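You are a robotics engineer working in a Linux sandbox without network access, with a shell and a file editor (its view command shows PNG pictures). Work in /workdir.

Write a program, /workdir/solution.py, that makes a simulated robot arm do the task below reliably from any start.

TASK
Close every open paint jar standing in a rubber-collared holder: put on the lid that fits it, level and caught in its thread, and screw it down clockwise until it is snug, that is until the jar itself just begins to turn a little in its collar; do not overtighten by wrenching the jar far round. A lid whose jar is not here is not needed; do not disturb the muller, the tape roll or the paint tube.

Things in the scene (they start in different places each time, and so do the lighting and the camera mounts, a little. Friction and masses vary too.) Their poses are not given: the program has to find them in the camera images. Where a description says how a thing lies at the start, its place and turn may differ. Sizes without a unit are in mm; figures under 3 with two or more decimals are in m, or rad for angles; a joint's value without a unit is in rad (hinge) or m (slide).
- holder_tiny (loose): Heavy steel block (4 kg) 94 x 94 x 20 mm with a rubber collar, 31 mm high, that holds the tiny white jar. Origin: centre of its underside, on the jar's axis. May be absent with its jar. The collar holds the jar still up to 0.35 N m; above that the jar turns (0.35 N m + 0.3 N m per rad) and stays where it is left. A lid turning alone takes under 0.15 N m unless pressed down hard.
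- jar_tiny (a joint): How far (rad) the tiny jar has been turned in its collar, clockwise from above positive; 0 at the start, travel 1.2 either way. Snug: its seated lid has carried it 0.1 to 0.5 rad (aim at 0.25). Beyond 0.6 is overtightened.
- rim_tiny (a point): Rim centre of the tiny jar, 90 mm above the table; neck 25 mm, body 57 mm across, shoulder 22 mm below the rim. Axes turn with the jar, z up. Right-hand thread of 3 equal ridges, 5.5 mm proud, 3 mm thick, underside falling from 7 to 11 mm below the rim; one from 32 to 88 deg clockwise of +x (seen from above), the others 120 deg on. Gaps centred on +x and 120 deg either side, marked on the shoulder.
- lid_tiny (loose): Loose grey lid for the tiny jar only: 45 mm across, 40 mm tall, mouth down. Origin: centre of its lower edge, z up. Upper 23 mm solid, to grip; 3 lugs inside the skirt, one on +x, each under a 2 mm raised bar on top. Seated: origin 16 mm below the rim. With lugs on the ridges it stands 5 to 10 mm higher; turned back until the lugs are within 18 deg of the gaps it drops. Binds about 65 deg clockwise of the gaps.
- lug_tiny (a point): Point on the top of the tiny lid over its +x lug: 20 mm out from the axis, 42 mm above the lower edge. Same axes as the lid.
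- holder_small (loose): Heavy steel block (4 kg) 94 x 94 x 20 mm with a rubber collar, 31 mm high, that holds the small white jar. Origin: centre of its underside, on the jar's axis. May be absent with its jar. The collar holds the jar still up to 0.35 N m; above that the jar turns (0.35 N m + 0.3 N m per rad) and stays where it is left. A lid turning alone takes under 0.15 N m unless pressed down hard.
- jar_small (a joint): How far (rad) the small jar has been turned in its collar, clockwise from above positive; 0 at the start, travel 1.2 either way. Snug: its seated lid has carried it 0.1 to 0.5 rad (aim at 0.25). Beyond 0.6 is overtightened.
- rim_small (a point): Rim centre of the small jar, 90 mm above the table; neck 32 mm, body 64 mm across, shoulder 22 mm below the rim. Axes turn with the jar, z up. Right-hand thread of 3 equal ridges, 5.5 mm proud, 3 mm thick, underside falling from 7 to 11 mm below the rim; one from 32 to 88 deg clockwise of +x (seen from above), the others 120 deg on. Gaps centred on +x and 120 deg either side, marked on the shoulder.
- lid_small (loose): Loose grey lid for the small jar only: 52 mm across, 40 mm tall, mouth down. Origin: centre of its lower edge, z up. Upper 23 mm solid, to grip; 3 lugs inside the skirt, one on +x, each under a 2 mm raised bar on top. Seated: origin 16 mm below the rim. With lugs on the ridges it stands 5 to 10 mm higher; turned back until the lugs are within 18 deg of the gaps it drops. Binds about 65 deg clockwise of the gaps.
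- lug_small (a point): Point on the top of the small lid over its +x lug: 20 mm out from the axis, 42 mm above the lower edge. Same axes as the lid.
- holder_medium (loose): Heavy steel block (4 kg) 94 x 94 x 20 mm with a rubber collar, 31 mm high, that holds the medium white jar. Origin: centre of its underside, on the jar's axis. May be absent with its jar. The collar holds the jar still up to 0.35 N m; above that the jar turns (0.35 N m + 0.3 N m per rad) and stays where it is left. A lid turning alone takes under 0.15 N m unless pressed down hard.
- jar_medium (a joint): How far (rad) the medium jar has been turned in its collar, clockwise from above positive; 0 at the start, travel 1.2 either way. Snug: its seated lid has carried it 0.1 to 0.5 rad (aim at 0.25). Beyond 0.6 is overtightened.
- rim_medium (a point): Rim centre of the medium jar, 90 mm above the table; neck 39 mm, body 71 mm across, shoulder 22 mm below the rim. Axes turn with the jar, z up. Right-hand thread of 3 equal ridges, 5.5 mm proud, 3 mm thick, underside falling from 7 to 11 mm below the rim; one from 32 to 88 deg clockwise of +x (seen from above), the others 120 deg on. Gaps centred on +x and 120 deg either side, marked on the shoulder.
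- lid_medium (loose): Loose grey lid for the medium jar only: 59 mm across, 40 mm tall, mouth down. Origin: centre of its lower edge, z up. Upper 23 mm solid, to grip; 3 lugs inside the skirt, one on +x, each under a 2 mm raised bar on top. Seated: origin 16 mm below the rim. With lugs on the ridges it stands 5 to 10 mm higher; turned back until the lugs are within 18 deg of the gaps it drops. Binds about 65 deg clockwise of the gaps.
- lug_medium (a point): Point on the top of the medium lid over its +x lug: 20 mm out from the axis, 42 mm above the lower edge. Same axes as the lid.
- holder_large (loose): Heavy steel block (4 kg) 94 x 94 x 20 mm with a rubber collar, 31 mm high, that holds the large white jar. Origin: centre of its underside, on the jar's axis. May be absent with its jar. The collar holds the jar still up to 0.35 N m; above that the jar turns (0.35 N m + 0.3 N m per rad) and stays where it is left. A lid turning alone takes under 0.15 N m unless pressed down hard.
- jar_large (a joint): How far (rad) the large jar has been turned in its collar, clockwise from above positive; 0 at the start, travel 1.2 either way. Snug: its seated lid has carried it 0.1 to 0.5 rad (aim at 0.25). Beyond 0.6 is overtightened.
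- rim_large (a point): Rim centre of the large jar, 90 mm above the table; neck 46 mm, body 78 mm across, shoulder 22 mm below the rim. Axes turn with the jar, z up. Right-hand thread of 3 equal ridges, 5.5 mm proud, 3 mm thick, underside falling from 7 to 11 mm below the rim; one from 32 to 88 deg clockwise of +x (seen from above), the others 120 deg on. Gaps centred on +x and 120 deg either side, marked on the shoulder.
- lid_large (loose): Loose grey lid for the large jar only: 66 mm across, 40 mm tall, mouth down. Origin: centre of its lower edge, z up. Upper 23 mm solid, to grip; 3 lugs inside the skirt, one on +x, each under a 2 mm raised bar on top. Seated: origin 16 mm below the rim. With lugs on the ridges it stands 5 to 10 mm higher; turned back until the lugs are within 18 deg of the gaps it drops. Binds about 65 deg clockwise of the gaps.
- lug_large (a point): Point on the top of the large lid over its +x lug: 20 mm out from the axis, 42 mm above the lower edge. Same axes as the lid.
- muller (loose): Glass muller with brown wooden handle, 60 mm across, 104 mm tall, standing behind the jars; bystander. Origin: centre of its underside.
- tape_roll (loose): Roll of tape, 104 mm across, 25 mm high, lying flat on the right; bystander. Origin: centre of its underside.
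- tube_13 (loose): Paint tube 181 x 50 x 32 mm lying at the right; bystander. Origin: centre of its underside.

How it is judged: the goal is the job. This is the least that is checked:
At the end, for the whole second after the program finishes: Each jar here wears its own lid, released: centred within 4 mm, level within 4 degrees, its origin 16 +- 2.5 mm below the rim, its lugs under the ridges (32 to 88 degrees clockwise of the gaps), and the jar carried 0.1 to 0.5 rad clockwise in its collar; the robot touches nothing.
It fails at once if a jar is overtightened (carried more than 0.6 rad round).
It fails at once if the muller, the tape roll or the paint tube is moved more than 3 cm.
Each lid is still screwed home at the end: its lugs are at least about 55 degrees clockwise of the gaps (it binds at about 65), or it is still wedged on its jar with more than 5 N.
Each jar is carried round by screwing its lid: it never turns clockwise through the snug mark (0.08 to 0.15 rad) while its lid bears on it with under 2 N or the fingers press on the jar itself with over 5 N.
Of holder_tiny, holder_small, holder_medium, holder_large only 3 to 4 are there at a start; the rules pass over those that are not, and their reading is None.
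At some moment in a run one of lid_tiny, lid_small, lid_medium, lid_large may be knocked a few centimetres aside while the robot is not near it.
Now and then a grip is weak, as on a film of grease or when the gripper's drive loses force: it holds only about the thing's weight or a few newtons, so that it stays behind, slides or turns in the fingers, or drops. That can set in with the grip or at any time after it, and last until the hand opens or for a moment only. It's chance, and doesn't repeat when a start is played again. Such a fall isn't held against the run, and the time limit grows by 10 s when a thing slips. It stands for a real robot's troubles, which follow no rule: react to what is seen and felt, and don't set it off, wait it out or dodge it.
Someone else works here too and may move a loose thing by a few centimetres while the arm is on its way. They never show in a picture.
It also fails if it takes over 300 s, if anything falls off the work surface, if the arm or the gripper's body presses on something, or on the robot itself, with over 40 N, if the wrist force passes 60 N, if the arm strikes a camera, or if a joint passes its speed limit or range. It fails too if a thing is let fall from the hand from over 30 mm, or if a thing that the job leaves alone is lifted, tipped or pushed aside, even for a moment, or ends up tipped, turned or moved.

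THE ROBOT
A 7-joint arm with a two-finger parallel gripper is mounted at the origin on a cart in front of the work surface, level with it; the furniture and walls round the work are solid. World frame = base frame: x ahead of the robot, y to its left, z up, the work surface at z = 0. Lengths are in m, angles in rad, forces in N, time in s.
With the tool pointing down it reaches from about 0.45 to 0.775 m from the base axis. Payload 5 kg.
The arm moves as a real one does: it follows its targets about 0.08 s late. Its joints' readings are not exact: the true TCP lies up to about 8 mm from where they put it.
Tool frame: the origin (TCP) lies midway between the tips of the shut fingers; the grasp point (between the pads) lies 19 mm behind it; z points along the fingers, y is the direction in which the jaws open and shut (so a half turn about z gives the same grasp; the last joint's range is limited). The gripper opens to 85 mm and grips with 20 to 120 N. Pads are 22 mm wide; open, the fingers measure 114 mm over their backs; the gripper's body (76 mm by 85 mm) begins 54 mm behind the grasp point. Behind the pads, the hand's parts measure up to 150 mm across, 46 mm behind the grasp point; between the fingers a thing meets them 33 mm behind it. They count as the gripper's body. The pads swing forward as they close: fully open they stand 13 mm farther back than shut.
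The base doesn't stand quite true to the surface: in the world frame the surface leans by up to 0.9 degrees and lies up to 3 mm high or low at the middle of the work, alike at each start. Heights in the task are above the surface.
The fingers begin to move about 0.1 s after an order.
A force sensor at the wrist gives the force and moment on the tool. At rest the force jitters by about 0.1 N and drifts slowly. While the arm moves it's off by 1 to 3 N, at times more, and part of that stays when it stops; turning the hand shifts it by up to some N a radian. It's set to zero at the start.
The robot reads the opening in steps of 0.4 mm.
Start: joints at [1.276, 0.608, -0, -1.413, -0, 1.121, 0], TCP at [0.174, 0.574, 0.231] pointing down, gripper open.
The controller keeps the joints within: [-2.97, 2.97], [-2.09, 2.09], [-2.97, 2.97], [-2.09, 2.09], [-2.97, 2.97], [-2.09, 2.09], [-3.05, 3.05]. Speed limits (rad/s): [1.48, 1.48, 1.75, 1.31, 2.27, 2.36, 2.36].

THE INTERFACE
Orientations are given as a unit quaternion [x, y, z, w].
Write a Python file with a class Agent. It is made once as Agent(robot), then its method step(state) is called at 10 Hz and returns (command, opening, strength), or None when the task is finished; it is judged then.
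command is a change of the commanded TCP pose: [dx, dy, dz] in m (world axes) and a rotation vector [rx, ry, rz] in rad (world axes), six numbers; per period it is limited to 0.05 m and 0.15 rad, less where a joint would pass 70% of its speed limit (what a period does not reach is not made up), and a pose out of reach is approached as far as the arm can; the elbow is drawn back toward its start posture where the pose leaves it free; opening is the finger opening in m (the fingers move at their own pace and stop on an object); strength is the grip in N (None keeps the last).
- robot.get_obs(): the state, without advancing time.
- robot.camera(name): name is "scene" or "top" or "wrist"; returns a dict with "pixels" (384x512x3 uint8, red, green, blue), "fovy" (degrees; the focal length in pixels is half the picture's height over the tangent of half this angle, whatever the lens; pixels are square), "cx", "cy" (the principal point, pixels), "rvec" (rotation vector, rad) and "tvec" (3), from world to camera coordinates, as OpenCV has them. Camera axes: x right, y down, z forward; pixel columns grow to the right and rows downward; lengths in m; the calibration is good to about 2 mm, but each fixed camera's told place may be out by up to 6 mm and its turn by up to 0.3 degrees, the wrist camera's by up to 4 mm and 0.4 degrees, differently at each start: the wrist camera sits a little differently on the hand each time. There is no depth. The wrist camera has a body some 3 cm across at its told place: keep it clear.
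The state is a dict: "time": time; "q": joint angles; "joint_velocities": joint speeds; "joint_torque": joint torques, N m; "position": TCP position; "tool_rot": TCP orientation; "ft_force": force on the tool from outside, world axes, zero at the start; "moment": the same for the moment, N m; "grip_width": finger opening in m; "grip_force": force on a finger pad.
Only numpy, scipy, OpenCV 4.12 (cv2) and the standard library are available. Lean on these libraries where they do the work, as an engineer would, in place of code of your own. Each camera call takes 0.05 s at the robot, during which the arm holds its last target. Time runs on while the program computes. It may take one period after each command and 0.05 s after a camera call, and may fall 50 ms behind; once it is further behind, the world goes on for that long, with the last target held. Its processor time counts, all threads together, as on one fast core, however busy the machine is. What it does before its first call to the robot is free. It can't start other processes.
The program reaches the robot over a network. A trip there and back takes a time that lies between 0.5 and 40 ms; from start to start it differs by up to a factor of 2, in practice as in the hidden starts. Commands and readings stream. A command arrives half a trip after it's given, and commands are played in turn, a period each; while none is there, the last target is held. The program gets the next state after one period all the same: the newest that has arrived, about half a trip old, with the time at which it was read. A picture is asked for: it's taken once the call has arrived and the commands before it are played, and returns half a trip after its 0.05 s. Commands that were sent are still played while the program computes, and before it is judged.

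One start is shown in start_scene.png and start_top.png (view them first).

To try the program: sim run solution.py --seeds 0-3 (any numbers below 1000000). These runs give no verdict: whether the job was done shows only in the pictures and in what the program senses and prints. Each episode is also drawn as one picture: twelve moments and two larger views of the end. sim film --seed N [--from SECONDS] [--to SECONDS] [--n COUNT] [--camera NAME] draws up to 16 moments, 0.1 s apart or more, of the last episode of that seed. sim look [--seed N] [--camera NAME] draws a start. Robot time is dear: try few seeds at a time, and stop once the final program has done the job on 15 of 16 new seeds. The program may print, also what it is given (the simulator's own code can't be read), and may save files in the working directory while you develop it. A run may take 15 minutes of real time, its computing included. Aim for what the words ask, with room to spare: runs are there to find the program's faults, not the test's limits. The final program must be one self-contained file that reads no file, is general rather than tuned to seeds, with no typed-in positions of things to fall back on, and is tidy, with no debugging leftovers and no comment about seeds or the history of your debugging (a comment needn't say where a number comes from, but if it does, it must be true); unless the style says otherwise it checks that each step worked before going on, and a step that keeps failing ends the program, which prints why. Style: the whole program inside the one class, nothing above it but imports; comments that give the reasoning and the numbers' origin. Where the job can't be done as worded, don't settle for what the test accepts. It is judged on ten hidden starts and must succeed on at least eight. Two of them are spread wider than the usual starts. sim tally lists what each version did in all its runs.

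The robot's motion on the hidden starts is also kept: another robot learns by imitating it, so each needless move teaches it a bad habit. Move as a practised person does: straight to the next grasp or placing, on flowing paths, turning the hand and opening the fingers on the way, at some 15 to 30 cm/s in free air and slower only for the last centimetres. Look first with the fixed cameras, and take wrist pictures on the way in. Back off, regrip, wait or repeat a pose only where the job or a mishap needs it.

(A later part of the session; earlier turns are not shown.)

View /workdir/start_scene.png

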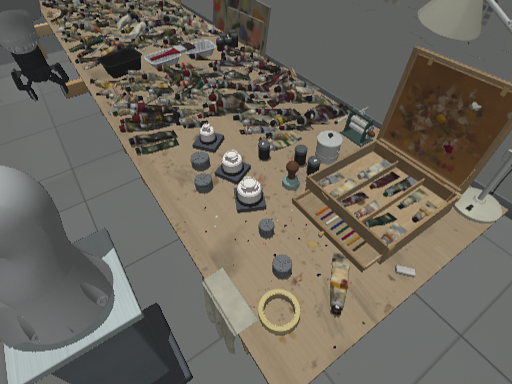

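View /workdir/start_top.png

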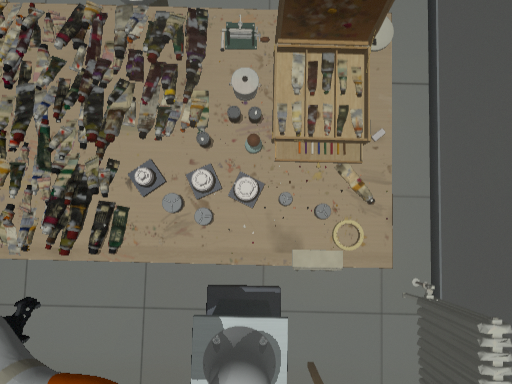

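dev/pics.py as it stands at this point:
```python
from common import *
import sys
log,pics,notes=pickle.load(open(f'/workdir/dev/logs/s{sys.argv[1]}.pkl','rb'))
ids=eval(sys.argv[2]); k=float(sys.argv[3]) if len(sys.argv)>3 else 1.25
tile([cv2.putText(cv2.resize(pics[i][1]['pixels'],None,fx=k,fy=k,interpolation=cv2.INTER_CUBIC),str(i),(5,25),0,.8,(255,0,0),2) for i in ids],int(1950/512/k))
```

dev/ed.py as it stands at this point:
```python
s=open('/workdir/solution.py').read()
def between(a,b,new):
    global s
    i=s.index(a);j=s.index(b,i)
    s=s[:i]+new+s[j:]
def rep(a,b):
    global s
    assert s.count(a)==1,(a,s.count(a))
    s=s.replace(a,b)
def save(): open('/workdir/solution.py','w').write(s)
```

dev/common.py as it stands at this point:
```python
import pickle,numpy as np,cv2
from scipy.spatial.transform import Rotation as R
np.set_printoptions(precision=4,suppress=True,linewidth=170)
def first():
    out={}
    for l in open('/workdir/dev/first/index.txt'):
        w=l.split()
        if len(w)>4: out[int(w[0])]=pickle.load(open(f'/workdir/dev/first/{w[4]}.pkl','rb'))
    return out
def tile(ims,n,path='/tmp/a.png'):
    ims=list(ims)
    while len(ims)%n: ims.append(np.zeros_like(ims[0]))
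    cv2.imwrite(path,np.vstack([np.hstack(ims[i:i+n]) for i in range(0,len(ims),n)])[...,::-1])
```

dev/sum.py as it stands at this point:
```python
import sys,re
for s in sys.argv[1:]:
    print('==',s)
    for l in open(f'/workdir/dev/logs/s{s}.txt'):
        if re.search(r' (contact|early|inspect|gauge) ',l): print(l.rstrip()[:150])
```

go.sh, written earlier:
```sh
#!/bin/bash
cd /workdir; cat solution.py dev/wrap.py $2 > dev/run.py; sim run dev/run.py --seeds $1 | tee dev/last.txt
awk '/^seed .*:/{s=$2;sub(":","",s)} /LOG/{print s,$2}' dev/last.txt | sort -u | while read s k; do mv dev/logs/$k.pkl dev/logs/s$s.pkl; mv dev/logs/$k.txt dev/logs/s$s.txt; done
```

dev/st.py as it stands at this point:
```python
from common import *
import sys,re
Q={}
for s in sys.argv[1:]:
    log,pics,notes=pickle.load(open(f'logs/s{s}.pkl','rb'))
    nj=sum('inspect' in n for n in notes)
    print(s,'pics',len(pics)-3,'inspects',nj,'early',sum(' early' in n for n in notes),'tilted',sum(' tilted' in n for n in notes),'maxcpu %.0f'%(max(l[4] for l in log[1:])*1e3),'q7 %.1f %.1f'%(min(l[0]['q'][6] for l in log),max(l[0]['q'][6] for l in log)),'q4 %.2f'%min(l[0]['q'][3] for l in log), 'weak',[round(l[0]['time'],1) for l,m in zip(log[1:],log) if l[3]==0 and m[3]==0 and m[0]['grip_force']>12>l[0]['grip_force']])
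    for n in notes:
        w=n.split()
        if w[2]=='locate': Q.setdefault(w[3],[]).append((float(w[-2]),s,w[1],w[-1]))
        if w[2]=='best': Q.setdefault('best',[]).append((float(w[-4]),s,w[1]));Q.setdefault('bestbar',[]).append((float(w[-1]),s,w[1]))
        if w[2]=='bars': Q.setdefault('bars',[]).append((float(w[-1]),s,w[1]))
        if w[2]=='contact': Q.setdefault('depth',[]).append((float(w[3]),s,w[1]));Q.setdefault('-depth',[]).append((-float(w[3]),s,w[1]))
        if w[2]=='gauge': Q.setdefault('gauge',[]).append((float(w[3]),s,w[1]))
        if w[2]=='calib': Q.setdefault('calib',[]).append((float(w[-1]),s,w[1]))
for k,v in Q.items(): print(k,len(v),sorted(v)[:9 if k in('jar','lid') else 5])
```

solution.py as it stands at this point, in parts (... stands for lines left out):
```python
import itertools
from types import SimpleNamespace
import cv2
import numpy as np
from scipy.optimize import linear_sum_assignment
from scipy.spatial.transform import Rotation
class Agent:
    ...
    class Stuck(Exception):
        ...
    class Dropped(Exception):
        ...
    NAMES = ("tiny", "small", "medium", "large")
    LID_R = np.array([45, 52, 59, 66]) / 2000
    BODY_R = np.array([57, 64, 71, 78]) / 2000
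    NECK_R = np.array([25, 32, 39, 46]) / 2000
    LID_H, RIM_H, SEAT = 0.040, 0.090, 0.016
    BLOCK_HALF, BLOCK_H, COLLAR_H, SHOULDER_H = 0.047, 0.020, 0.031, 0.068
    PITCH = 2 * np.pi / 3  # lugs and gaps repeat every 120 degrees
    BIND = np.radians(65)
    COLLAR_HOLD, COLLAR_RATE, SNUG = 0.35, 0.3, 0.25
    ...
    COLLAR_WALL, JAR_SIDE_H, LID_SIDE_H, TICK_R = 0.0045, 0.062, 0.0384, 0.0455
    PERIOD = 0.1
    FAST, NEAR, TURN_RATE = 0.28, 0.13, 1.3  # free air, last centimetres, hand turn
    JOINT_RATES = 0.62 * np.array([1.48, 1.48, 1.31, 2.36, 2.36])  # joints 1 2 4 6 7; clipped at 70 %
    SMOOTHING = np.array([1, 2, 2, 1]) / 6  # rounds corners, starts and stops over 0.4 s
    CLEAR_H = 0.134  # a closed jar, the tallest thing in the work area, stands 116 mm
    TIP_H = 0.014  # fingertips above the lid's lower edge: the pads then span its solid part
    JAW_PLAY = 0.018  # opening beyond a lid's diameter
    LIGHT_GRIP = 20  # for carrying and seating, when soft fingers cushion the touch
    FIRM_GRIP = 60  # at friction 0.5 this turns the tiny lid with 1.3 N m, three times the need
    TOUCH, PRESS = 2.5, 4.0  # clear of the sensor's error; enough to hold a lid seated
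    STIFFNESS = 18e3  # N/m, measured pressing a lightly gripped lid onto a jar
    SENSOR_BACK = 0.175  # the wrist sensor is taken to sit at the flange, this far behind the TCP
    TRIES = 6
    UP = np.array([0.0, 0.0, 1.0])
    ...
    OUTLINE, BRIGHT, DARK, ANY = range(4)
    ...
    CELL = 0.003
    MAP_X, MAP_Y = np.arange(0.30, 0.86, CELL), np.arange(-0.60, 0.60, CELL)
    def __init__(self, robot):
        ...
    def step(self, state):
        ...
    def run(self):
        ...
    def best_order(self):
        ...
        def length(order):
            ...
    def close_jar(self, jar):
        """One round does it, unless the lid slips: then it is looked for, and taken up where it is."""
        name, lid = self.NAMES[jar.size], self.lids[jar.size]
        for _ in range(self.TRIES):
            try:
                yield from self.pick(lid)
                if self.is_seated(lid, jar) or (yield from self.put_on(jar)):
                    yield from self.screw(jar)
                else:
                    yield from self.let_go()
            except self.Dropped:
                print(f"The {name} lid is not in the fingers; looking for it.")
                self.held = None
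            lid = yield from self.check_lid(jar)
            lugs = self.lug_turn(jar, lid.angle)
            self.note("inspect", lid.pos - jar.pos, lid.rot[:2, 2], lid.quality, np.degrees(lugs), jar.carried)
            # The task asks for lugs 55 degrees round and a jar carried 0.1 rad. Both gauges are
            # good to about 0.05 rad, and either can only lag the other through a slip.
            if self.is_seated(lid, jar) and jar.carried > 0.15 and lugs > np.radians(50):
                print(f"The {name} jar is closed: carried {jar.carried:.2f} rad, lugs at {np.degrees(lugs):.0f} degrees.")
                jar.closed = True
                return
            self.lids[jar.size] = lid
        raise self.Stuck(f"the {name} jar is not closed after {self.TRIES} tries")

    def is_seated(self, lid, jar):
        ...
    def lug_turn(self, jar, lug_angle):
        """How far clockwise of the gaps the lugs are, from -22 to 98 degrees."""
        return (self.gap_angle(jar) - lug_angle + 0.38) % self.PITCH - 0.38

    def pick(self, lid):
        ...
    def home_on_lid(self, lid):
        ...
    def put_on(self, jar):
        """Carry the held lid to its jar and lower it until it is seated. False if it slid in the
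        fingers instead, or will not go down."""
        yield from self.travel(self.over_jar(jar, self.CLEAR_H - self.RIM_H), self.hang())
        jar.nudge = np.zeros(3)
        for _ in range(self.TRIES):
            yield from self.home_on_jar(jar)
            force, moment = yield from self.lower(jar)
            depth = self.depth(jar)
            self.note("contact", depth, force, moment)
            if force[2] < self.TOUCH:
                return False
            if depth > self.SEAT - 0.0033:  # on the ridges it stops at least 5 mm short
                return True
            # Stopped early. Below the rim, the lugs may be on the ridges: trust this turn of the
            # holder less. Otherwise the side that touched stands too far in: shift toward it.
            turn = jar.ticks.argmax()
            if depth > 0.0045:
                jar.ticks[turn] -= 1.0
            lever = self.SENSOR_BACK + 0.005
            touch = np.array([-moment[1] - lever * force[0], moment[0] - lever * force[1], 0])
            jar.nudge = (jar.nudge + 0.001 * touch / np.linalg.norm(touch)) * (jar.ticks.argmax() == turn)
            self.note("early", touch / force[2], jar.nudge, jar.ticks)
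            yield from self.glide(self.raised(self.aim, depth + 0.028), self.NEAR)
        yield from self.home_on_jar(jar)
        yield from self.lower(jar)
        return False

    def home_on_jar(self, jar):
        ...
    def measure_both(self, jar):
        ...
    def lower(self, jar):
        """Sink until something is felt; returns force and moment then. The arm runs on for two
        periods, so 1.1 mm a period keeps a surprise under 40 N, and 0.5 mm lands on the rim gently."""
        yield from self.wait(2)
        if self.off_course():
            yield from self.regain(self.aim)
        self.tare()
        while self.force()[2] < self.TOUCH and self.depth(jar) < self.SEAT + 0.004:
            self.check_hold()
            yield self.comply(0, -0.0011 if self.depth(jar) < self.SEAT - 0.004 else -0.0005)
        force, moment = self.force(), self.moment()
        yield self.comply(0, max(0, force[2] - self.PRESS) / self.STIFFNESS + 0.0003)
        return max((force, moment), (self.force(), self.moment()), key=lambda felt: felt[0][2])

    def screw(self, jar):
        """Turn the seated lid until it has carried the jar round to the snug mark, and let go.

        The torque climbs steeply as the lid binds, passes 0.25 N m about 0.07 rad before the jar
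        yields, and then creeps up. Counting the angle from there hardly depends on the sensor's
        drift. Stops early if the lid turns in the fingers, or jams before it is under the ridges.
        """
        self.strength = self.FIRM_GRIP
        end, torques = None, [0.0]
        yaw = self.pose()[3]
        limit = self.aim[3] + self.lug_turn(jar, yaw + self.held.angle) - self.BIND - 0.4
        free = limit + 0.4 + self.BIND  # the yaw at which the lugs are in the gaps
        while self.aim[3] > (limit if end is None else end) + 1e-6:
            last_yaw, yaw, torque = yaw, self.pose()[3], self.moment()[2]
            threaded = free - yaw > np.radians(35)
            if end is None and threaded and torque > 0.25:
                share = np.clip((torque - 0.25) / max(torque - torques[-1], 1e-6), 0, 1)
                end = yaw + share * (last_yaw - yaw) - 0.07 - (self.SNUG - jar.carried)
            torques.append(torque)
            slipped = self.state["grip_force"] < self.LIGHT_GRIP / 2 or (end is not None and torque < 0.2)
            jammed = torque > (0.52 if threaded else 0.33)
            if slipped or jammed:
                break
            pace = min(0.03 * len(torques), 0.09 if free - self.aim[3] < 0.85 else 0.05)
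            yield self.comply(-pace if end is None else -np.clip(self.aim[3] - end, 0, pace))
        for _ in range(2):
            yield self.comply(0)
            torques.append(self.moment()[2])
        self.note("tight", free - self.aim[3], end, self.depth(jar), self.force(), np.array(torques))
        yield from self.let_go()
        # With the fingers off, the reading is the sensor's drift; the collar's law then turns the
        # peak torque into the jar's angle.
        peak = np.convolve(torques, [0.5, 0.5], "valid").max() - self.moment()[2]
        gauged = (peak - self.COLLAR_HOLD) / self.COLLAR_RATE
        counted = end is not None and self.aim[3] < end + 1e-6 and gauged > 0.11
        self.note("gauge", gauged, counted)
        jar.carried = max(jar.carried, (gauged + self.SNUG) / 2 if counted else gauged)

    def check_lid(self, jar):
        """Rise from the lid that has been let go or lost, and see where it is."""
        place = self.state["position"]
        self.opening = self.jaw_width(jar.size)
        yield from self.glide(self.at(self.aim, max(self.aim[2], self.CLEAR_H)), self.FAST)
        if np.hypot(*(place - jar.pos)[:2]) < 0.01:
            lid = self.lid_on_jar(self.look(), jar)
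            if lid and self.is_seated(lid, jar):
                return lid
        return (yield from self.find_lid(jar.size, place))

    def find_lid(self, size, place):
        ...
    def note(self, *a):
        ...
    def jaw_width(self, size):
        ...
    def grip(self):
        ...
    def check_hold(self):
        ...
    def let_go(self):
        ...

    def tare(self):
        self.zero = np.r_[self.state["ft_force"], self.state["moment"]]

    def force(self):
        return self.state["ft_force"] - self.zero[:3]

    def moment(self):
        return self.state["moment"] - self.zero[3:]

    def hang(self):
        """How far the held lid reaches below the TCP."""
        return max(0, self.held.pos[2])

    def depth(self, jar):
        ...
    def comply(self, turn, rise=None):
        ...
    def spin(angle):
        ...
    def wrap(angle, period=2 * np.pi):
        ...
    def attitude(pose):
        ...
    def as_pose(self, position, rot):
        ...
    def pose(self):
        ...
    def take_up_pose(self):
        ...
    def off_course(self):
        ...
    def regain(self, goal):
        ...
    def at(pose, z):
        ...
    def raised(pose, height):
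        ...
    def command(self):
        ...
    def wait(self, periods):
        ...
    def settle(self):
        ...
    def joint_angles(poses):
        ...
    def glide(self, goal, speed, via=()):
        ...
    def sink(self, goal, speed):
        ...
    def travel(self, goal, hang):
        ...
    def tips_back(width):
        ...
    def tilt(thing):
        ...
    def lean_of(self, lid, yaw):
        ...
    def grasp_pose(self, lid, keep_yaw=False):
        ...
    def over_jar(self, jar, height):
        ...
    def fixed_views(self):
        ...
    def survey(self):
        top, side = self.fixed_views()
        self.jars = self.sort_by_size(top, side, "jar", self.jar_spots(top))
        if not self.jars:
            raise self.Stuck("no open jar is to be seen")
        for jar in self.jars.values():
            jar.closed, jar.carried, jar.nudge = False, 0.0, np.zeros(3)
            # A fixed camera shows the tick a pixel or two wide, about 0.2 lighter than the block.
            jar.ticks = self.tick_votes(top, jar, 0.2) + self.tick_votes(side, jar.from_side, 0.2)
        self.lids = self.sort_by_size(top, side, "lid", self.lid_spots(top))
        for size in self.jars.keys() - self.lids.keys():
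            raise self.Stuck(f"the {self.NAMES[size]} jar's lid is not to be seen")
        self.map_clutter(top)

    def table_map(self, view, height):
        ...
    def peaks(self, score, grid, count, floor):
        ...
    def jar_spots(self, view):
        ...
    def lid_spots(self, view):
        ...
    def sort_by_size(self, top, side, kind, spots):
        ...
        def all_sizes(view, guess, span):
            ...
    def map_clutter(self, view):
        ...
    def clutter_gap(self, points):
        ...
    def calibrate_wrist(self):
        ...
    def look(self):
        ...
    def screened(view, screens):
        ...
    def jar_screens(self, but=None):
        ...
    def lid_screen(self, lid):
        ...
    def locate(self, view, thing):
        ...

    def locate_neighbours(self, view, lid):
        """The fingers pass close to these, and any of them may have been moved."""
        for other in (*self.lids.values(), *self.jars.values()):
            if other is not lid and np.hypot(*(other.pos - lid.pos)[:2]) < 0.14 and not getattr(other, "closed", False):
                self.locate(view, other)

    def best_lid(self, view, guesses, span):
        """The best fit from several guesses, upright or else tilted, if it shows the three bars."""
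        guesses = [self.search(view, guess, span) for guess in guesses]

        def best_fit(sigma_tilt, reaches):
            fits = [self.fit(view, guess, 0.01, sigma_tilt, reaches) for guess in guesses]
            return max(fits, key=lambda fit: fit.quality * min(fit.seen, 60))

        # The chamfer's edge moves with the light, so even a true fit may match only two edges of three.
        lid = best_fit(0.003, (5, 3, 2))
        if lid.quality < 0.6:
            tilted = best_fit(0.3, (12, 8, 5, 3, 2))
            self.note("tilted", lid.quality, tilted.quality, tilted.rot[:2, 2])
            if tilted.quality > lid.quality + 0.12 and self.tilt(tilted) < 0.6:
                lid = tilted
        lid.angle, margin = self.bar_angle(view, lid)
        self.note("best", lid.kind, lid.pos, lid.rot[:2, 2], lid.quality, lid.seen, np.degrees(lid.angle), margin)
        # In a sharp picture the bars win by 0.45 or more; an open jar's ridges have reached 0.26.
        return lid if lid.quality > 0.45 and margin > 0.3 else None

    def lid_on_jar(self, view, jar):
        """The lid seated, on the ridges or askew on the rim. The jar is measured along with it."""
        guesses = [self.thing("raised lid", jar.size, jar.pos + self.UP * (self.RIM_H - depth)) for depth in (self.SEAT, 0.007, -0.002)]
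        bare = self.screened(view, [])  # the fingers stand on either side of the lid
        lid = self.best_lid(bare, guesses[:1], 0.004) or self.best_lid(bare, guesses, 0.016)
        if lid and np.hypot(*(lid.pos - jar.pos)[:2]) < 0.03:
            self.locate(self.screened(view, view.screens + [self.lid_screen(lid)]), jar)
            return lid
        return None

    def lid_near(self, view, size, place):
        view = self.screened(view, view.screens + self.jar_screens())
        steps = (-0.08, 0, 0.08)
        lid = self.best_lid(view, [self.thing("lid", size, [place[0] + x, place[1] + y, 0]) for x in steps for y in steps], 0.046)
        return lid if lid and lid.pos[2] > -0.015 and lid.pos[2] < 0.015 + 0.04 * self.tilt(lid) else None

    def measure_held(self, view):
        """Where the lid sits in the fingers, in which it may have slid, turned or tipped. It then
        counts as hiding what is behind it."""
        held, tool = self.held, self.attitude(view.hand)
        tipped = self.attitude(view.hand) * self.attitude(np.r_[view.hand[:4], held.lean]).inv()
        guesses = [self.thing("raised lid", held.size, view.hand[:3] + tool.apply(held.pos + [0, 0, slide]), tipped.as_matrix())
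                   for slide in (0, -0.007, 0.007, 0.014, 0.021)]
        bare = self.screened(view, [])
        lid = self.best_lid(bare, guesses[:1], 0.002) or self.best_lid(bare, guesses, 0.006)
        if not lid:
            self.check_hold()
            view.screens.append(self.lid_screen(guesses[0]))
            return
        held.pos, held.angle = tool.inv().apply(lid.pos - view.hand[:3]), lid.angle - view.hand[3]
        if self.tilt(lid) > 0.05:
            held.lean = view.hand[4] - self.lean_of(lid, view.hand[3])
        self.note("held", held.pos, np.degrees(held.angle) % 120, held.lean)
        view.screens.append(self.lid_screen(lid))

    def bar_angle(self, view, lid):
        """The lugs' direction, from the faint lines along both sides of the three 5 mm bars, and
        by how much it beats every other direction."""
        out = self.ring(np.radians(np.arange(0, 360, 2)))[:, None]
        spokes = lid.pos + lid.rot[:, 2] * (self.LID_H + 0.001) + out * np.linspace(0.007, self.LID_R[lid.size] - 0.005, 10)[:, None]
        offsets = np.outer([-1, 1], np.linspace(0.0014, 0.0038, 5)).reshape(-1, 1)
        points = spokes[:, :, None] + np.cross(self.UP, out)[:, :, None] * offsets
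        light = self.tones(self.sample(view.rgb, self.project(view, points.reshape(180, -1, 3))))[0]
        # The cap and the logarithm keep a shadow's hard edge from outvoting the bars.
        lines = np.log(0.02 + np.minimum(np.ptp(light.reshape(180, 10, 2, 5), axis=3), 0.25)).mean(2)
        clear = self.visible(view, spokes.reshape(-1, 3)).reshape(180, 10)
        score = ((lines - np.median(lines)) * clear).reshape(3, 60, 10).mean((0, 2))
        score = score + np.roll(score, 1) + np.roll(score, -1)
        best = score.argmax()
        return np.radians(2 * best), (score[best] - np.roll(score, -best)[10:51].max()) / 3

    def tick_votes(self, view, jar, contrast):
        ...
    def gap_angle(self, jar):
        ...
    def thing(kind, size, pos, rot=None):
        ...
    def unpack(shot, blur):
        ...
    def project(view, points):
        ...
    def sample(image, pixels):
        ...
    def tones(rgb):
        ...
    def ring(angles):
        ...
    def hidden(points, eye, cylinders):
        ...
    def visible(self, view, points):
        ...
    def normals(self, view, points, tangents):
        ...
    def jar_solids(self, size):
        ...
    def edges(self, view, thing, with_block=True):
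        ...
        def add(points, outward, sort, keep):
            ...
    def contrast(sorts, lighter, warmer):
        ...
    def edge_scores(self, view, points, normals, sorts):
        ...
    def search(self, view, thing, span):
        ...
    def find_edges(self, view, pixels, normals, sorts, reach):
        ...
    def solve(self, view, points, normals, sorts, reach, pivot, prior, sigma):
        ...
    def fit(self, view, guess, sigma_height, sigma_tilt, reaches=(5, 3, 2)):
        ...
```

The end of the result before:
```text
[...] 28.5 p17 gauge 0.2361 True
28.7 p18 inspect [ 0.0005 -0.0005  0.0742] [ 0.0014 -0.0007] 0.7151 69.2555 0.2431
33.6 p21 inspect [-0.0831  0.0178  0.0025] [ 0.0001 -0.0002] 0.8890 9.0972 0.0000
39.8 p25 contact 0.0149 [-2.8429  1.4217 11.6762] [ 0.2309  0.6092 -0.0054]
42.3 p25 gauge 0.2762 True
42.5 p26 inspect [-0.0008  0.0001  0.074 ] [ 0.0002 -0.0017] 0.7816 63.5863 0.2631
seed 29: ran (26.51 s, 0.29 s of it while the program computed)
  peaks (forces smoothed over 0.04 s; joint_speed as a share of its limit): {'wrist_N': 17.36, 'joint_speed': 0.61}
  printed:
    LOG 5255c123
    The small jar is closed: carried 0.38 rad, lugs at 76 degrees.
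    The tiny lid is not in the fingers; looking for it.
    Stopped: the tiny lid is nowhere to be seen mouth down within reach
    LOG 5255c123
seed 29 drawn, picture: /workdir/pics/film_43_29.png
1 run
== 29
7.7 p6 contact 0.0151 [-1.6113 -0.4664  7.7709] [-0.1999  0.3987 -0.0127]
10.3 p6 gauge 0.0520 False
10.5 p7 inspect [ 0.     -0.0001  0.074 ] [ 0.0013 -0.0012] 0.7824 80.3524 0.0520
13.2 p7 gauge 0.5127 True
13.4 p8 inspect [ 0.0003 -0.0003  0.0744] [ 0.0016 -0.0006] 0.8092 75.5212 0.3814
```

```bash
cd /workdir/dev; tail -n 24 logs/s29.txt | cut -c1-170; python3 pics.py 29 'range(len(pics)-6,len(pics))'
```

View /tmp/a.png

```text
14.8 p10 locate lid 0 0.0160 [ 0.4574  0.2141 -0.0011] [ 0.0023 -0.0004] 0.8559 82
14.8 p10 bars 78.0000 0.5321
17.2 p11 best raised lid [0.594  0.1139 0.1297] [0.0018 0.0012] 0.7863 81 114.0000 0.7005
17.2 p11 held [0.0001 0.0001 0.0094] 90.3386 0.0000
17.2 p11 locate jar 0 0.0160 [ 0.5991  0.1156 -0.0012] [ 0.0007 -0.003 ] 0.8988 126
17.2 p11 ticks [-0.16   0.44  -0.739 -0.68 ]
17.7 p12 best raised lid [0.6015 0.1176 0.1088] [0.0019 0.0011] 0.7959 82 116.0000 0.7737
17.7 p12 held [0.0002 0.     0.0093] 89.4197 0.0000
17.7 p12 locate jar 0 0.0160 [ 0.5985  0.1159 -0.0017] [ 0.0011 -0.003 ] 0.9177 117
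17.7 p12 ticks [-0.16   0.44  -1.339 -1.28 ]
18.8 p13 tilted 0.3497 0.8776 [0.0887 0.1925]
18.8 p13 best raised lid [0.6006 0.1162 0.0822] [0.0887 0.1925] 0.8776 77 0.0000 0.6862
18.8 p13 locate jar 0 0.0160 [ 0.5983  0.1155 -0.0005] [ 0.0011 -0.0028] 0.9086 113
18.8 p13 ticks [-0.16    0.44   -1.9321 -1.88  ]
19.3 p14 tilted 0.2519 0.4244 [-0.0305 -0.3122]
19.3 p14 best lid [0.6479 0.0147 0.0032] [-0.0305 -0.3122] 0.4244 59 104.0000 0.0023
19.3 p14 tilted 0.2329 0.2333 [0.0937 0.0106]
19.3 p14 best raised lid [0.5995 0.1176 0.0772] [ 0.     -0.0001] 0.2329 82 46.0000 0.0407
19.3 p14 tilted 0.3290 0.4290 [0.0852 0.209 ]
19.3 p14 best raised lid [0.6115 0.1275 0.0763] [-0.      0.0001] 0.3290 80 114.0000 0.0092
22.0 p16 merit [[2.528  2.615  2.7733 3.4878]
 [2.4894 2.6486 3.5174 2.6192]
 [2.5793 2.3098 2.1855 2.0773]]
25.1 p17 best lid [0.8325 0.0424 0.0187] [0.0001 0.0004] 0.6876 86 94.0000 0.0090
```

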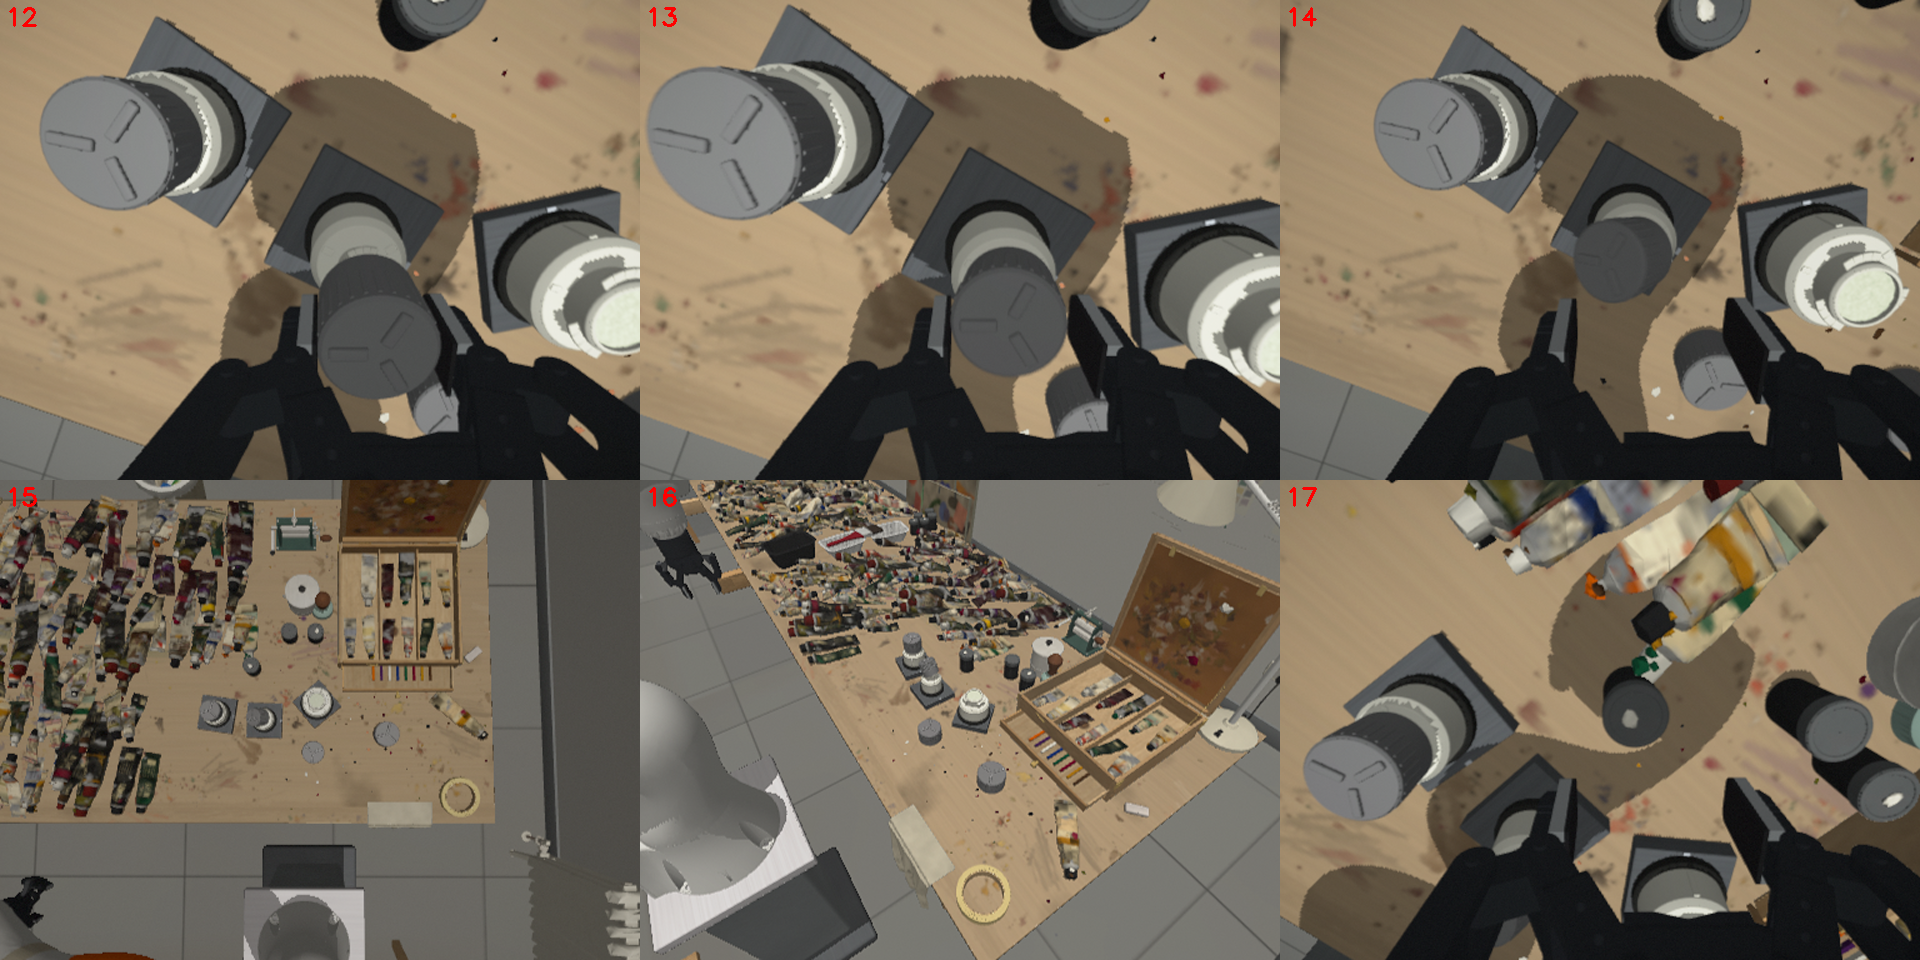

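```bash
cd /workdir/dev; cat > e3.py <<'E'
from ed import *
import ed
between("            lugs = self.lug_turn(jar, lid.angle)","            self.lids[jar.size] = lid",'''            if self.is_seated(lid, jar):
                # Three gauges of the jar's turn, each good to about 0.05 rad: the peak torque, the
                # bars' angle past where a lid binds, and the hand's own turn if nothing slipped.
                seen = max(0, self.lug_turn(jar, lid.angle) + jar.carried - self.BIND)
                jar.carried = np.median([jar.felt, seen] + [self.SNUG] * counted)
                lugs = self.lug_turn(jar, lid.angle)
                self.note("inspect", lid.pos - jar.pos, lid.quality, np.degrees(lugs), jar.felt, seen, counted, jar.carried)
                if jar.carried > 0.16 and lugs > np.radians(55):
                    print(f"The {name} jar is closed: carried {jar.carried:.2f} rad, lugs at {np.degrees(lugs):.0f} degrees.")
                    jar.closed = True
                    return
            print(f"The {name} lid is not snug on its jar; taking it again.")
''')
rep('''            try:
                yield from self.pick(lid)''','''            counted = False
            try:
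                yield from self.pick(lid)''')
rep("                    yield from self.screw(jar)","                    counted = yield from self.screw(jar)")
rep('''                print(f"The {name} lid is not in the fingers; looking for it.")\n''','')
rep('''        """How far clockwise of the gaps the lugs are, from -22 to 98 degrees."""
        return (self.gap_angle(jar) - lug_angle + 0.38) % self.PITCH - 0.38''','''        """How far clockwise of the gaps the lugs are. A seated lid's cannot be more than 18 degrees
        short of them, nor much past 65, so the count starts at -25 degrees."""
        least = np.radians(-25)
        return least + (self.gap_angle(jar) - lug_angle - least) % self.PITCH''')
between("    def screw(self","    def check_lid",'''    def screw(self, jar):
        """Turn the seated lid until it has carried the jar round to the snug mark, and let go.
        False if it stopped early: the lid turned in the fingers, or jammed.

        The torque climbs steeply as the lid binds, passes 0.25 N m about 0.07 rad before the jar
        yields, and then creeps up. Counting the angle from there hardly depends on the sensor's drift.
        """
        self.strength = self.FIRM_GRIP
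        yaw, lever = self.pose()[3], self.sensor_lever()
        gaps = yaw + self.lug_turn(jar, yaw + self.held.angle)  # the yaw that puts the lugs in the gaps
        end = gaps - self.BIND - 0.4  # no torque by then means the lid is not turning with the hand
        remaining = self.SNUG - jar.carried + (0.07 if jar.carried < 0.05 else 0.02)  # a wedged lid bites at once
        bound, torques = False, [0.0]
        while self.aim[3] > end + 1e-6:
            last_yaw, yaw, lever = yaw, self.pose()[3], self.sensor_lever()
            torque = self.moment(lever)[2]
            threaded = gaps - yaw > np.radians(35)  # the ridges begin at 32 degrees
            if threaded and torque > 0.25 and not bound:
                late = np.clip((torque - 0.25) / max(torque - torques[-1], 1e-6), 0, 1)
                bound, end = True, yaw + late * (last_yaw - yaw) - remaining
            torques.append(torque)
            slipped = self.state["grip_force"] < self.LIGHT_GRIP / 2 or (bound and torque < 0.2)
            too_stiff = torque > self.COLLAR_HOLD + self.COLLAR_RATE * (0.45 if threaded else -0.05)
            if slipped or too_stiff:
                break
            # Brisk while the lid runs free, slower from 50 degrees, where it begins to bind.
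            pace = min(0.03 * len(torques), 0.09 if gaps - self.aim[3] < np.radians(50) else 0.05)
            yield self.comply(-np.clip(self.aim[3] - end, 0, pace))
        complete = bound and self.aim[3] <= end + 1e-6
        for _ in range(2):  # the arm is still catching up
            yield self.comply(0)
            torques.append(self.moment(lever)[2])
        self.note("tight", gaps - self.aim[3], end, self.depth(jar), self.force(), np.array(torques))
        yield from self.let_go()
        # With the fingers off, the reading is the sensor's drift; the collar's law then turns the
        # peak torque into the jar's angle.
        peak = np.convolve(torques, [0.5, 0.5], "valid").max() - self.moment(lever)[2]
        jar.felt = max(jar.felt, (peak - self.COLLAR_HOLD) / self.COLLAR_RATE)
        self.note("gauge", jar.felt, complete)
        return bool(complete)

''')
rep('''    def moment(self):
        return self.state["moment"] - self.zero[3:]
''','''    def sensor_lever(self):
        """From the held lid's origin to the wrist sensor."""
        return Rotation.from_quat(self.state["tool_rot"]).apply([0, 0, -self.SENSOR_BACK] - self.held.pos)

    def moment(self, lever):
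        """The moment about the point from which lever leads to the sensor."""
        return self.state["moment"] - self.zero[3:] + np.cross(lever, self.force())
''')
between("        force, moment = self.force(), self.moment()","    def screw",'''        first = self.force(), self.moment(self.sensor_lever())
        yield self.comply(0, max(0, first[0][2] - self.PRESS) / self.STIFFNESS + 0.0003)
        return max(first, (self.force(), self.moment(self.sensor_lever())), key=lambda felt: felt[0][2])

''')
between("            lever = self.SENSOR_BACK + 0.005","            jar.nudge = (jar","            touch = np.cross(self.UP, moment)\n")
rep("jar.closed, jar.carried, jar.nudge = False, 0.0, np.zeros(3)","jar.closed, jar.carried, jar.felt, jar.nudge = False, 0.0, 0.0, np.zeros(3)")
rep('''    def best_lid(self, view, guesses, span):
        """The best fit from several guesses, upright or else tilted, if it shows the three bars."""''','''    def best_lid(self, view, guesses, span):
        """The best fit from several guesses, first at their own tilt and then free to tip, if it
        shows the three bars."""''')
rep('''            return max(fits, key=lambda fit: fit.quality * min(fit.seen, 60))
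''','''            for fit, guess in zip(fits, guesses):  # a lid of another size fits only at a wrong height
                fit.quality *= abs(fit.pos[2] - guess.pos[2]) < 0.013 + 0.03 * self.tilt(fit) and self.tilt(fit) < 0.6
            return max(fits, key=lambda fit: fit.quality * min(fit.seen, 60))
''')
rep(" + 0.12 and self.tilt(tilted) < 0.6:"," + 0.12:")
between('''        guesses = [self.thing("raised lid", jar.size, jar.pos''',"        if lid and np.hypot(*(lid.pos - jar.pos)",'''        level = [self.thing("raised lid", jar.size, jar.pos + self.UP * (self.RIM_H - depth))
                 for depth in (self.SEAT, 0.007, -0.002)]
        askew = [self.thing("raised lid", jar.size, level[1].pos, Rotation.from_rotvec(0.33 * axis).as_matrix())
                 for axis in self.ring(np.arange(8) * np.pi / 4)]
        bare = self.screened(view, [])  # the fingers stand on either side of the lid
        lid = self.best_lid(bare, level[:1], 0.004) or self.best_lid(bare, level + askew, 0.012)
''')
between('''        lid = self.best_lid(view, [self.thing("lid", size''',"    def measure_held",'''        guesses = [self.thing("lid", size, [place[0] + x, place[1] + y, 0]) for x in steps for y in steps]
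        return self.best_lid(view, guesses, 0.046)

''')
save()
E
python3 e3.py; cat > replay.py <<'E'
from common import *
import sys,time; sys.path.insert(0,'/workdir')
from solution import Agent
def setup(s):
    log,pics,notes=pickle.load(open(f'logs/s{s}.pkl','rb'))
    class Rb:
        i=2
        def camera(r,n): return pics[r.i][1] if n=='wrist' else pics[n=='scene'][1]
    rb=Rb();a=Agent(rb);a.state=log[0][0];a.take_up_pose();a.survey();a.calibrate_wrist()
    def view(i): rb.i=i;a.state=pics[i][2];return a.look()
    return a,view
if __name__=='__main__':
  for s,i,k in((29,13,0),(29,14,0),(26,15,0),(8,31,0),(21,16,0),(21,17,0),(21,19,0)):
    a,view=setup(s);v=view(i);a.locate(v,a.jars[k]);a.note=lambda *x:print('    ',*x) if x[0] in('best',) else 0
    t=time.process_time();l=a.lid_on_jar(v,a.jars[k]);print(s,i,l and (l.pos,l.rot[:,2]),time.process_time()-t)
E
OMP_NUM_THREADS=1 python3 replay.py
```

```text
     best raised lid [0.6006 0.1162 0.0822] [0.0887 0.1926] 0.8772133500317495 77 0.0 0.68685645
29 13 (array([0.6006, 0.1162, 0.0822]), array([0.0887, 0.1926, 0.9772])) 0.0643077139999999
     best raised lid [0.5997 0.1177 0.0778] [ 0.0001 -0.0001] 0.23122139711532327 82 44.0 0.04195119
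     best raised lid [0.6003 0.1161 0.0805] [-0.0581  0.541 ] 0.7508775483789112 82 112.0 0.24694711
29 14 None 0.18106318099999985
     best raised lid [0.5762 0.1718 0.0827] [0.0902 0.2855] 0.9178049672982221 60 2.0 0.8023613
26 15 (array([0.5762, 0.1718, 0.0827]), array([0.0902, 0.2855, 0.9541])) 0.05329931500000029
     best raised lid [0.6191 0.3079 0.0666] [-0.      0.0001] 0.171346273523438 82 110.0 0.006703239
     best raised lid [0.6337 0.3173 0.0692] [0.0428 0.0618] 0.7549032791616243 76 40.0 0.018446082
8 31 None 0.2570777700000004
     best raised lid [0.644  0.0545 0.0643] [-0.     -0.0002] 0.271273377363985 75 16.0 0.0074112215
     best raised lid [0.634  0.0511 0.0877] [ 0.0001 -0.0002] 0.2891376190536501 65 40.0 0.102623485
21 16 None 0.23204586900000024
     best raised lid [0.6444 0.036  0.07  ] [-0.4275 -0.0056] 0.4299801594945128 85 70.0 0.18636675
     best raised lid [0.6338 0.0359 0.0737] [ 0.2293 -0.2289] 0.6998349733318431 60 64.0 0.0718619
21 17 None 0.12450062000000006
     best raised lid [0.6386 0.0447 0.073 ] [-0. -0.] 0.22603164938022768 83 14.0 0.13676912
     best raised lid [0.649  0.0312 0.0693] [ 0.0747 -0.0442] 0.778316315908601 78 56.0 0.063492484
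21 19 None 0.19068671100000145
```

```bash
cd /workdir/dev; cat > e4.py <<'E'
from ed import *
between("        out = self.ring(np.radians(np.arange(0, 360, 2)))[:, None]","        light = self.tones(self.sample(view.rgb, self.project(view, points.reshape(180",'''        axis = lid.rot[:, 2]
        out = (self.ring(np.radians(np.arange(0, 360, 2))) @ lid.rot.T)[:, None]
        radii = np.linspace(0.007, self.LID_R[lid.size] - 0.005, 10)[:, None]
        spokes = lid.pos + axis * (self.LID_H + 0.001) + out * radii
        offsets = np.outer([-1, 1], np.linspace(0.0014, 0.0038, 5)).reshape(-1, 1)
        points = spokes[:, :, None] + np.cross(axis, out)[:, :, None] * offsets
''')
rep("self.tilt(fit) < 0.6","self.tilt(fit) < 0.7")
save()
E
python3 e4.py; OMP_NUM_THREADS=1 python3 replay.py | grep -v '^  ' ; ./go.sh 29 dev/injC.py; python3 sum.py 29; ./go.sh 6 dev/injA.py; python3 sum.py 6
```

```text
29 13 (array([0.6006, 0.1162, 0.0822]), array([0.0887, 0.1926, 0.9772])) 0.06553236299999998
29 14 (array([0.6003, 0.1161, 0.0805]), array([-0.0581,  0.541 ,  0.839 ])) 0.30431783800000023
26 15 (array([0.5762, 0.1718, 0.0827]), array([0.0902, 0.2855, 0.9541])) 0.05173343600000013
8 31 None 0.2889791209999997
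21 16 None 0.27836532900000055
21 17 None 0.14349326800000028
21 19 None 0.23373397099999949
seed 29: ran (39.86 s, 0.27 s of it while the program computed)
  peaks (forces smoothed over 0.04 s; joint_speed as a share of its limit): {'wrist_N': 14.6, 'joint_speed': 0.58}; upsets: ['lid_small knocked at 25.2 s']
  printed:
    LOG 5255c123
    The small jar is closed: carried 0.27 rad, lugs at 70 degrees.
    The tiny lid is not snug on its jar; taking it again.
    The tiny jar is closed: carried 0.28 rad, lugs at 69 degrees.
    The large lid is not snug on its jar; taking it again.
    The large jar is closed: carried 0.24 rad, lugs at 64 degrees.
    Closed 3 jars.
    LOG 5255c123
seed 29 drawn, picture: /workdir/pics/film_44_29.png
1 run
== 29
7.8 p6 contact 0.0150 [-1.8186 -0.8652  8.2659] [0.0264 0.0177 0.0018]
10.4 p6 gauge 0.2719 True
10.6 p7 inspect [ 0.0001 -0.0002  0.0741] 0.7912 69.8374 0.2719 0.3563 True 0.2719
21.8 p15 contact 0.0151 [-1.5407 -0.1069  7.424 ] [-0.0067  0.0723  0.0085]
24.4 p15 gauge 0.2750 True
24.6 p16 inspect [ 0.0002 -0.0005  0.0741] 0.7593 68.6731 0.2750 0.3391 True 0.2750
35.6 p23 contact 0.0150 [-2.205   0.1146  9.53  ] [-0.0062  0.0741 -0.0023]
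38.0 p23 gauge 0.2354 True
38.2 p24 inspect [-0.0003  0.0001  0.0747] 0.8005 64.0884 0.2354 0.2195 True 0.2354
seed 6: ran (46.98 s, 0.27 s of it while the program computed)
  peaks (forces smoothed over 0.04 s; joint_speed as a share of its limit): {'wrist_N': 15.32, 'joint_speed': 0.62}; upsets: ['lid_tiny knocked at 28.7 s']
  printed:
    LOG da1133f3
    The medium jar is closed: carried 0.26 rad, lugs at 65 degrees.
    The tiny jar is closed: carried 0.25 rad, lugs at 65 degrees.
    The large lid is not snug on its jar; taking it again.
    The large jar is closed: carried 0.25 rad, lugs at 63 degrees.
    Traceback (most recent call last):
      File "/workdir/dev/run.py", line 1027, in step
        try: out=super().step(st)
                 ~~~~~~~~~~~~^^^^
      File "/workdir/dev/run.py", line 77, in step
        return next(self.job, None)
      File "/workdir/dev/run.py", line 90, in run
        yield from self.close_jar(self.jars[size])
      File "/workdir/dev/run.py", line 1042, in close_jar
        yield from super().close_jar(jar)
      File "/workdir/dev/run.py", line 109, in close_jar
        counted = yield from self.screw(jar)
                  ^^^^^^^^^^^^^^^^^^^^^^^^^^
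      File "/workdir/dev/run.py", line 274, in screw
        yield self.comply(-np.clip(self.aim[3] - end, 0, pace))
              ~~~~~~~~~~~^^^^^^^^^^^^^^^^^^^^^^^^^^^^^^^^^^^^^^
      File "/workdir/dev/run.py", line 1056, in comply
        if (s.k==3 and s.n==6) or (s.k==4 and s.moment()[2]>0.33): s.opening=2*s.LID_R[s.held.size]+0.002; s.fired=True
                                              ~~~~~~~~^^
    TypeError: Agent.moment() missing 1 required positional argument: 'lever'
    
    LOG da1133f3
seed 6 drawn, picture: /workdir/pics/film_45_6.png
1 run
== 6
7.1 p6 contact 0.0064 [-1.7227 -0.2669 11.0415] [-0.034   0.0793  0.0329]
7.1 p6 early [-0.0072 -0.0031  0.    ] [-0. -0.  0.] [ 3.0037  2.3037 -0.16   -1.2415]
10.8 p8 contact 0.0161 [-2.1767 -0.6295  9.8674] [ 0.0268  0.0384 -0.0203]
13.2 p8 gauge 0.2642 True
13.4 p9 inspect [0.0014 0.     0.0748] 0.8556 65.0000 0.2642 0.2635 True 0.2635
19.4 p13 contact 0.0087 [-3.3449 -4.4087  4.5769] [-0.279   0.1221  0.0063]
19.4 p13 early [-0.0267 -0.061   0.    ] [-0.0004 -0.0009  0.    ] [-0.5664 -1.3512 -1.2767 -1.2662]
22.5 p15 contact 0.0154 [-2.9473  0.983  10.8182] [-0.0221  0.0865 -0.0101]
25.0 p15 gauge 0.2012 True
25.2 p16 inspect [0.0004 0.0004 0.074 ] 0.9586 65.0000 0.2012 0.2482 True 0.2482
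33.1 p20 contact 0.0155 [-2.2992 -0.9114  9.0693] [-0.0074  0.0682  0.0151]
34.2 p20 gauge 0.0000 False
34.4 p21 inspect [ 0.0003 -0.0004  0.0755] 0.8116 33.8749 0.0000 0 False 0.0000
37.7 p21 gauge 0.2825 True
37.9 p22 inspect [-0.     -0.0006  0.0749] 0.7690 63.4942 0.2825 0.2237 True 0.2500
45.7 p26 contact 0.0159 [-2.9624 -0.1867 10.5085] [ 0.0285  0.0861 -0.005 ]
```

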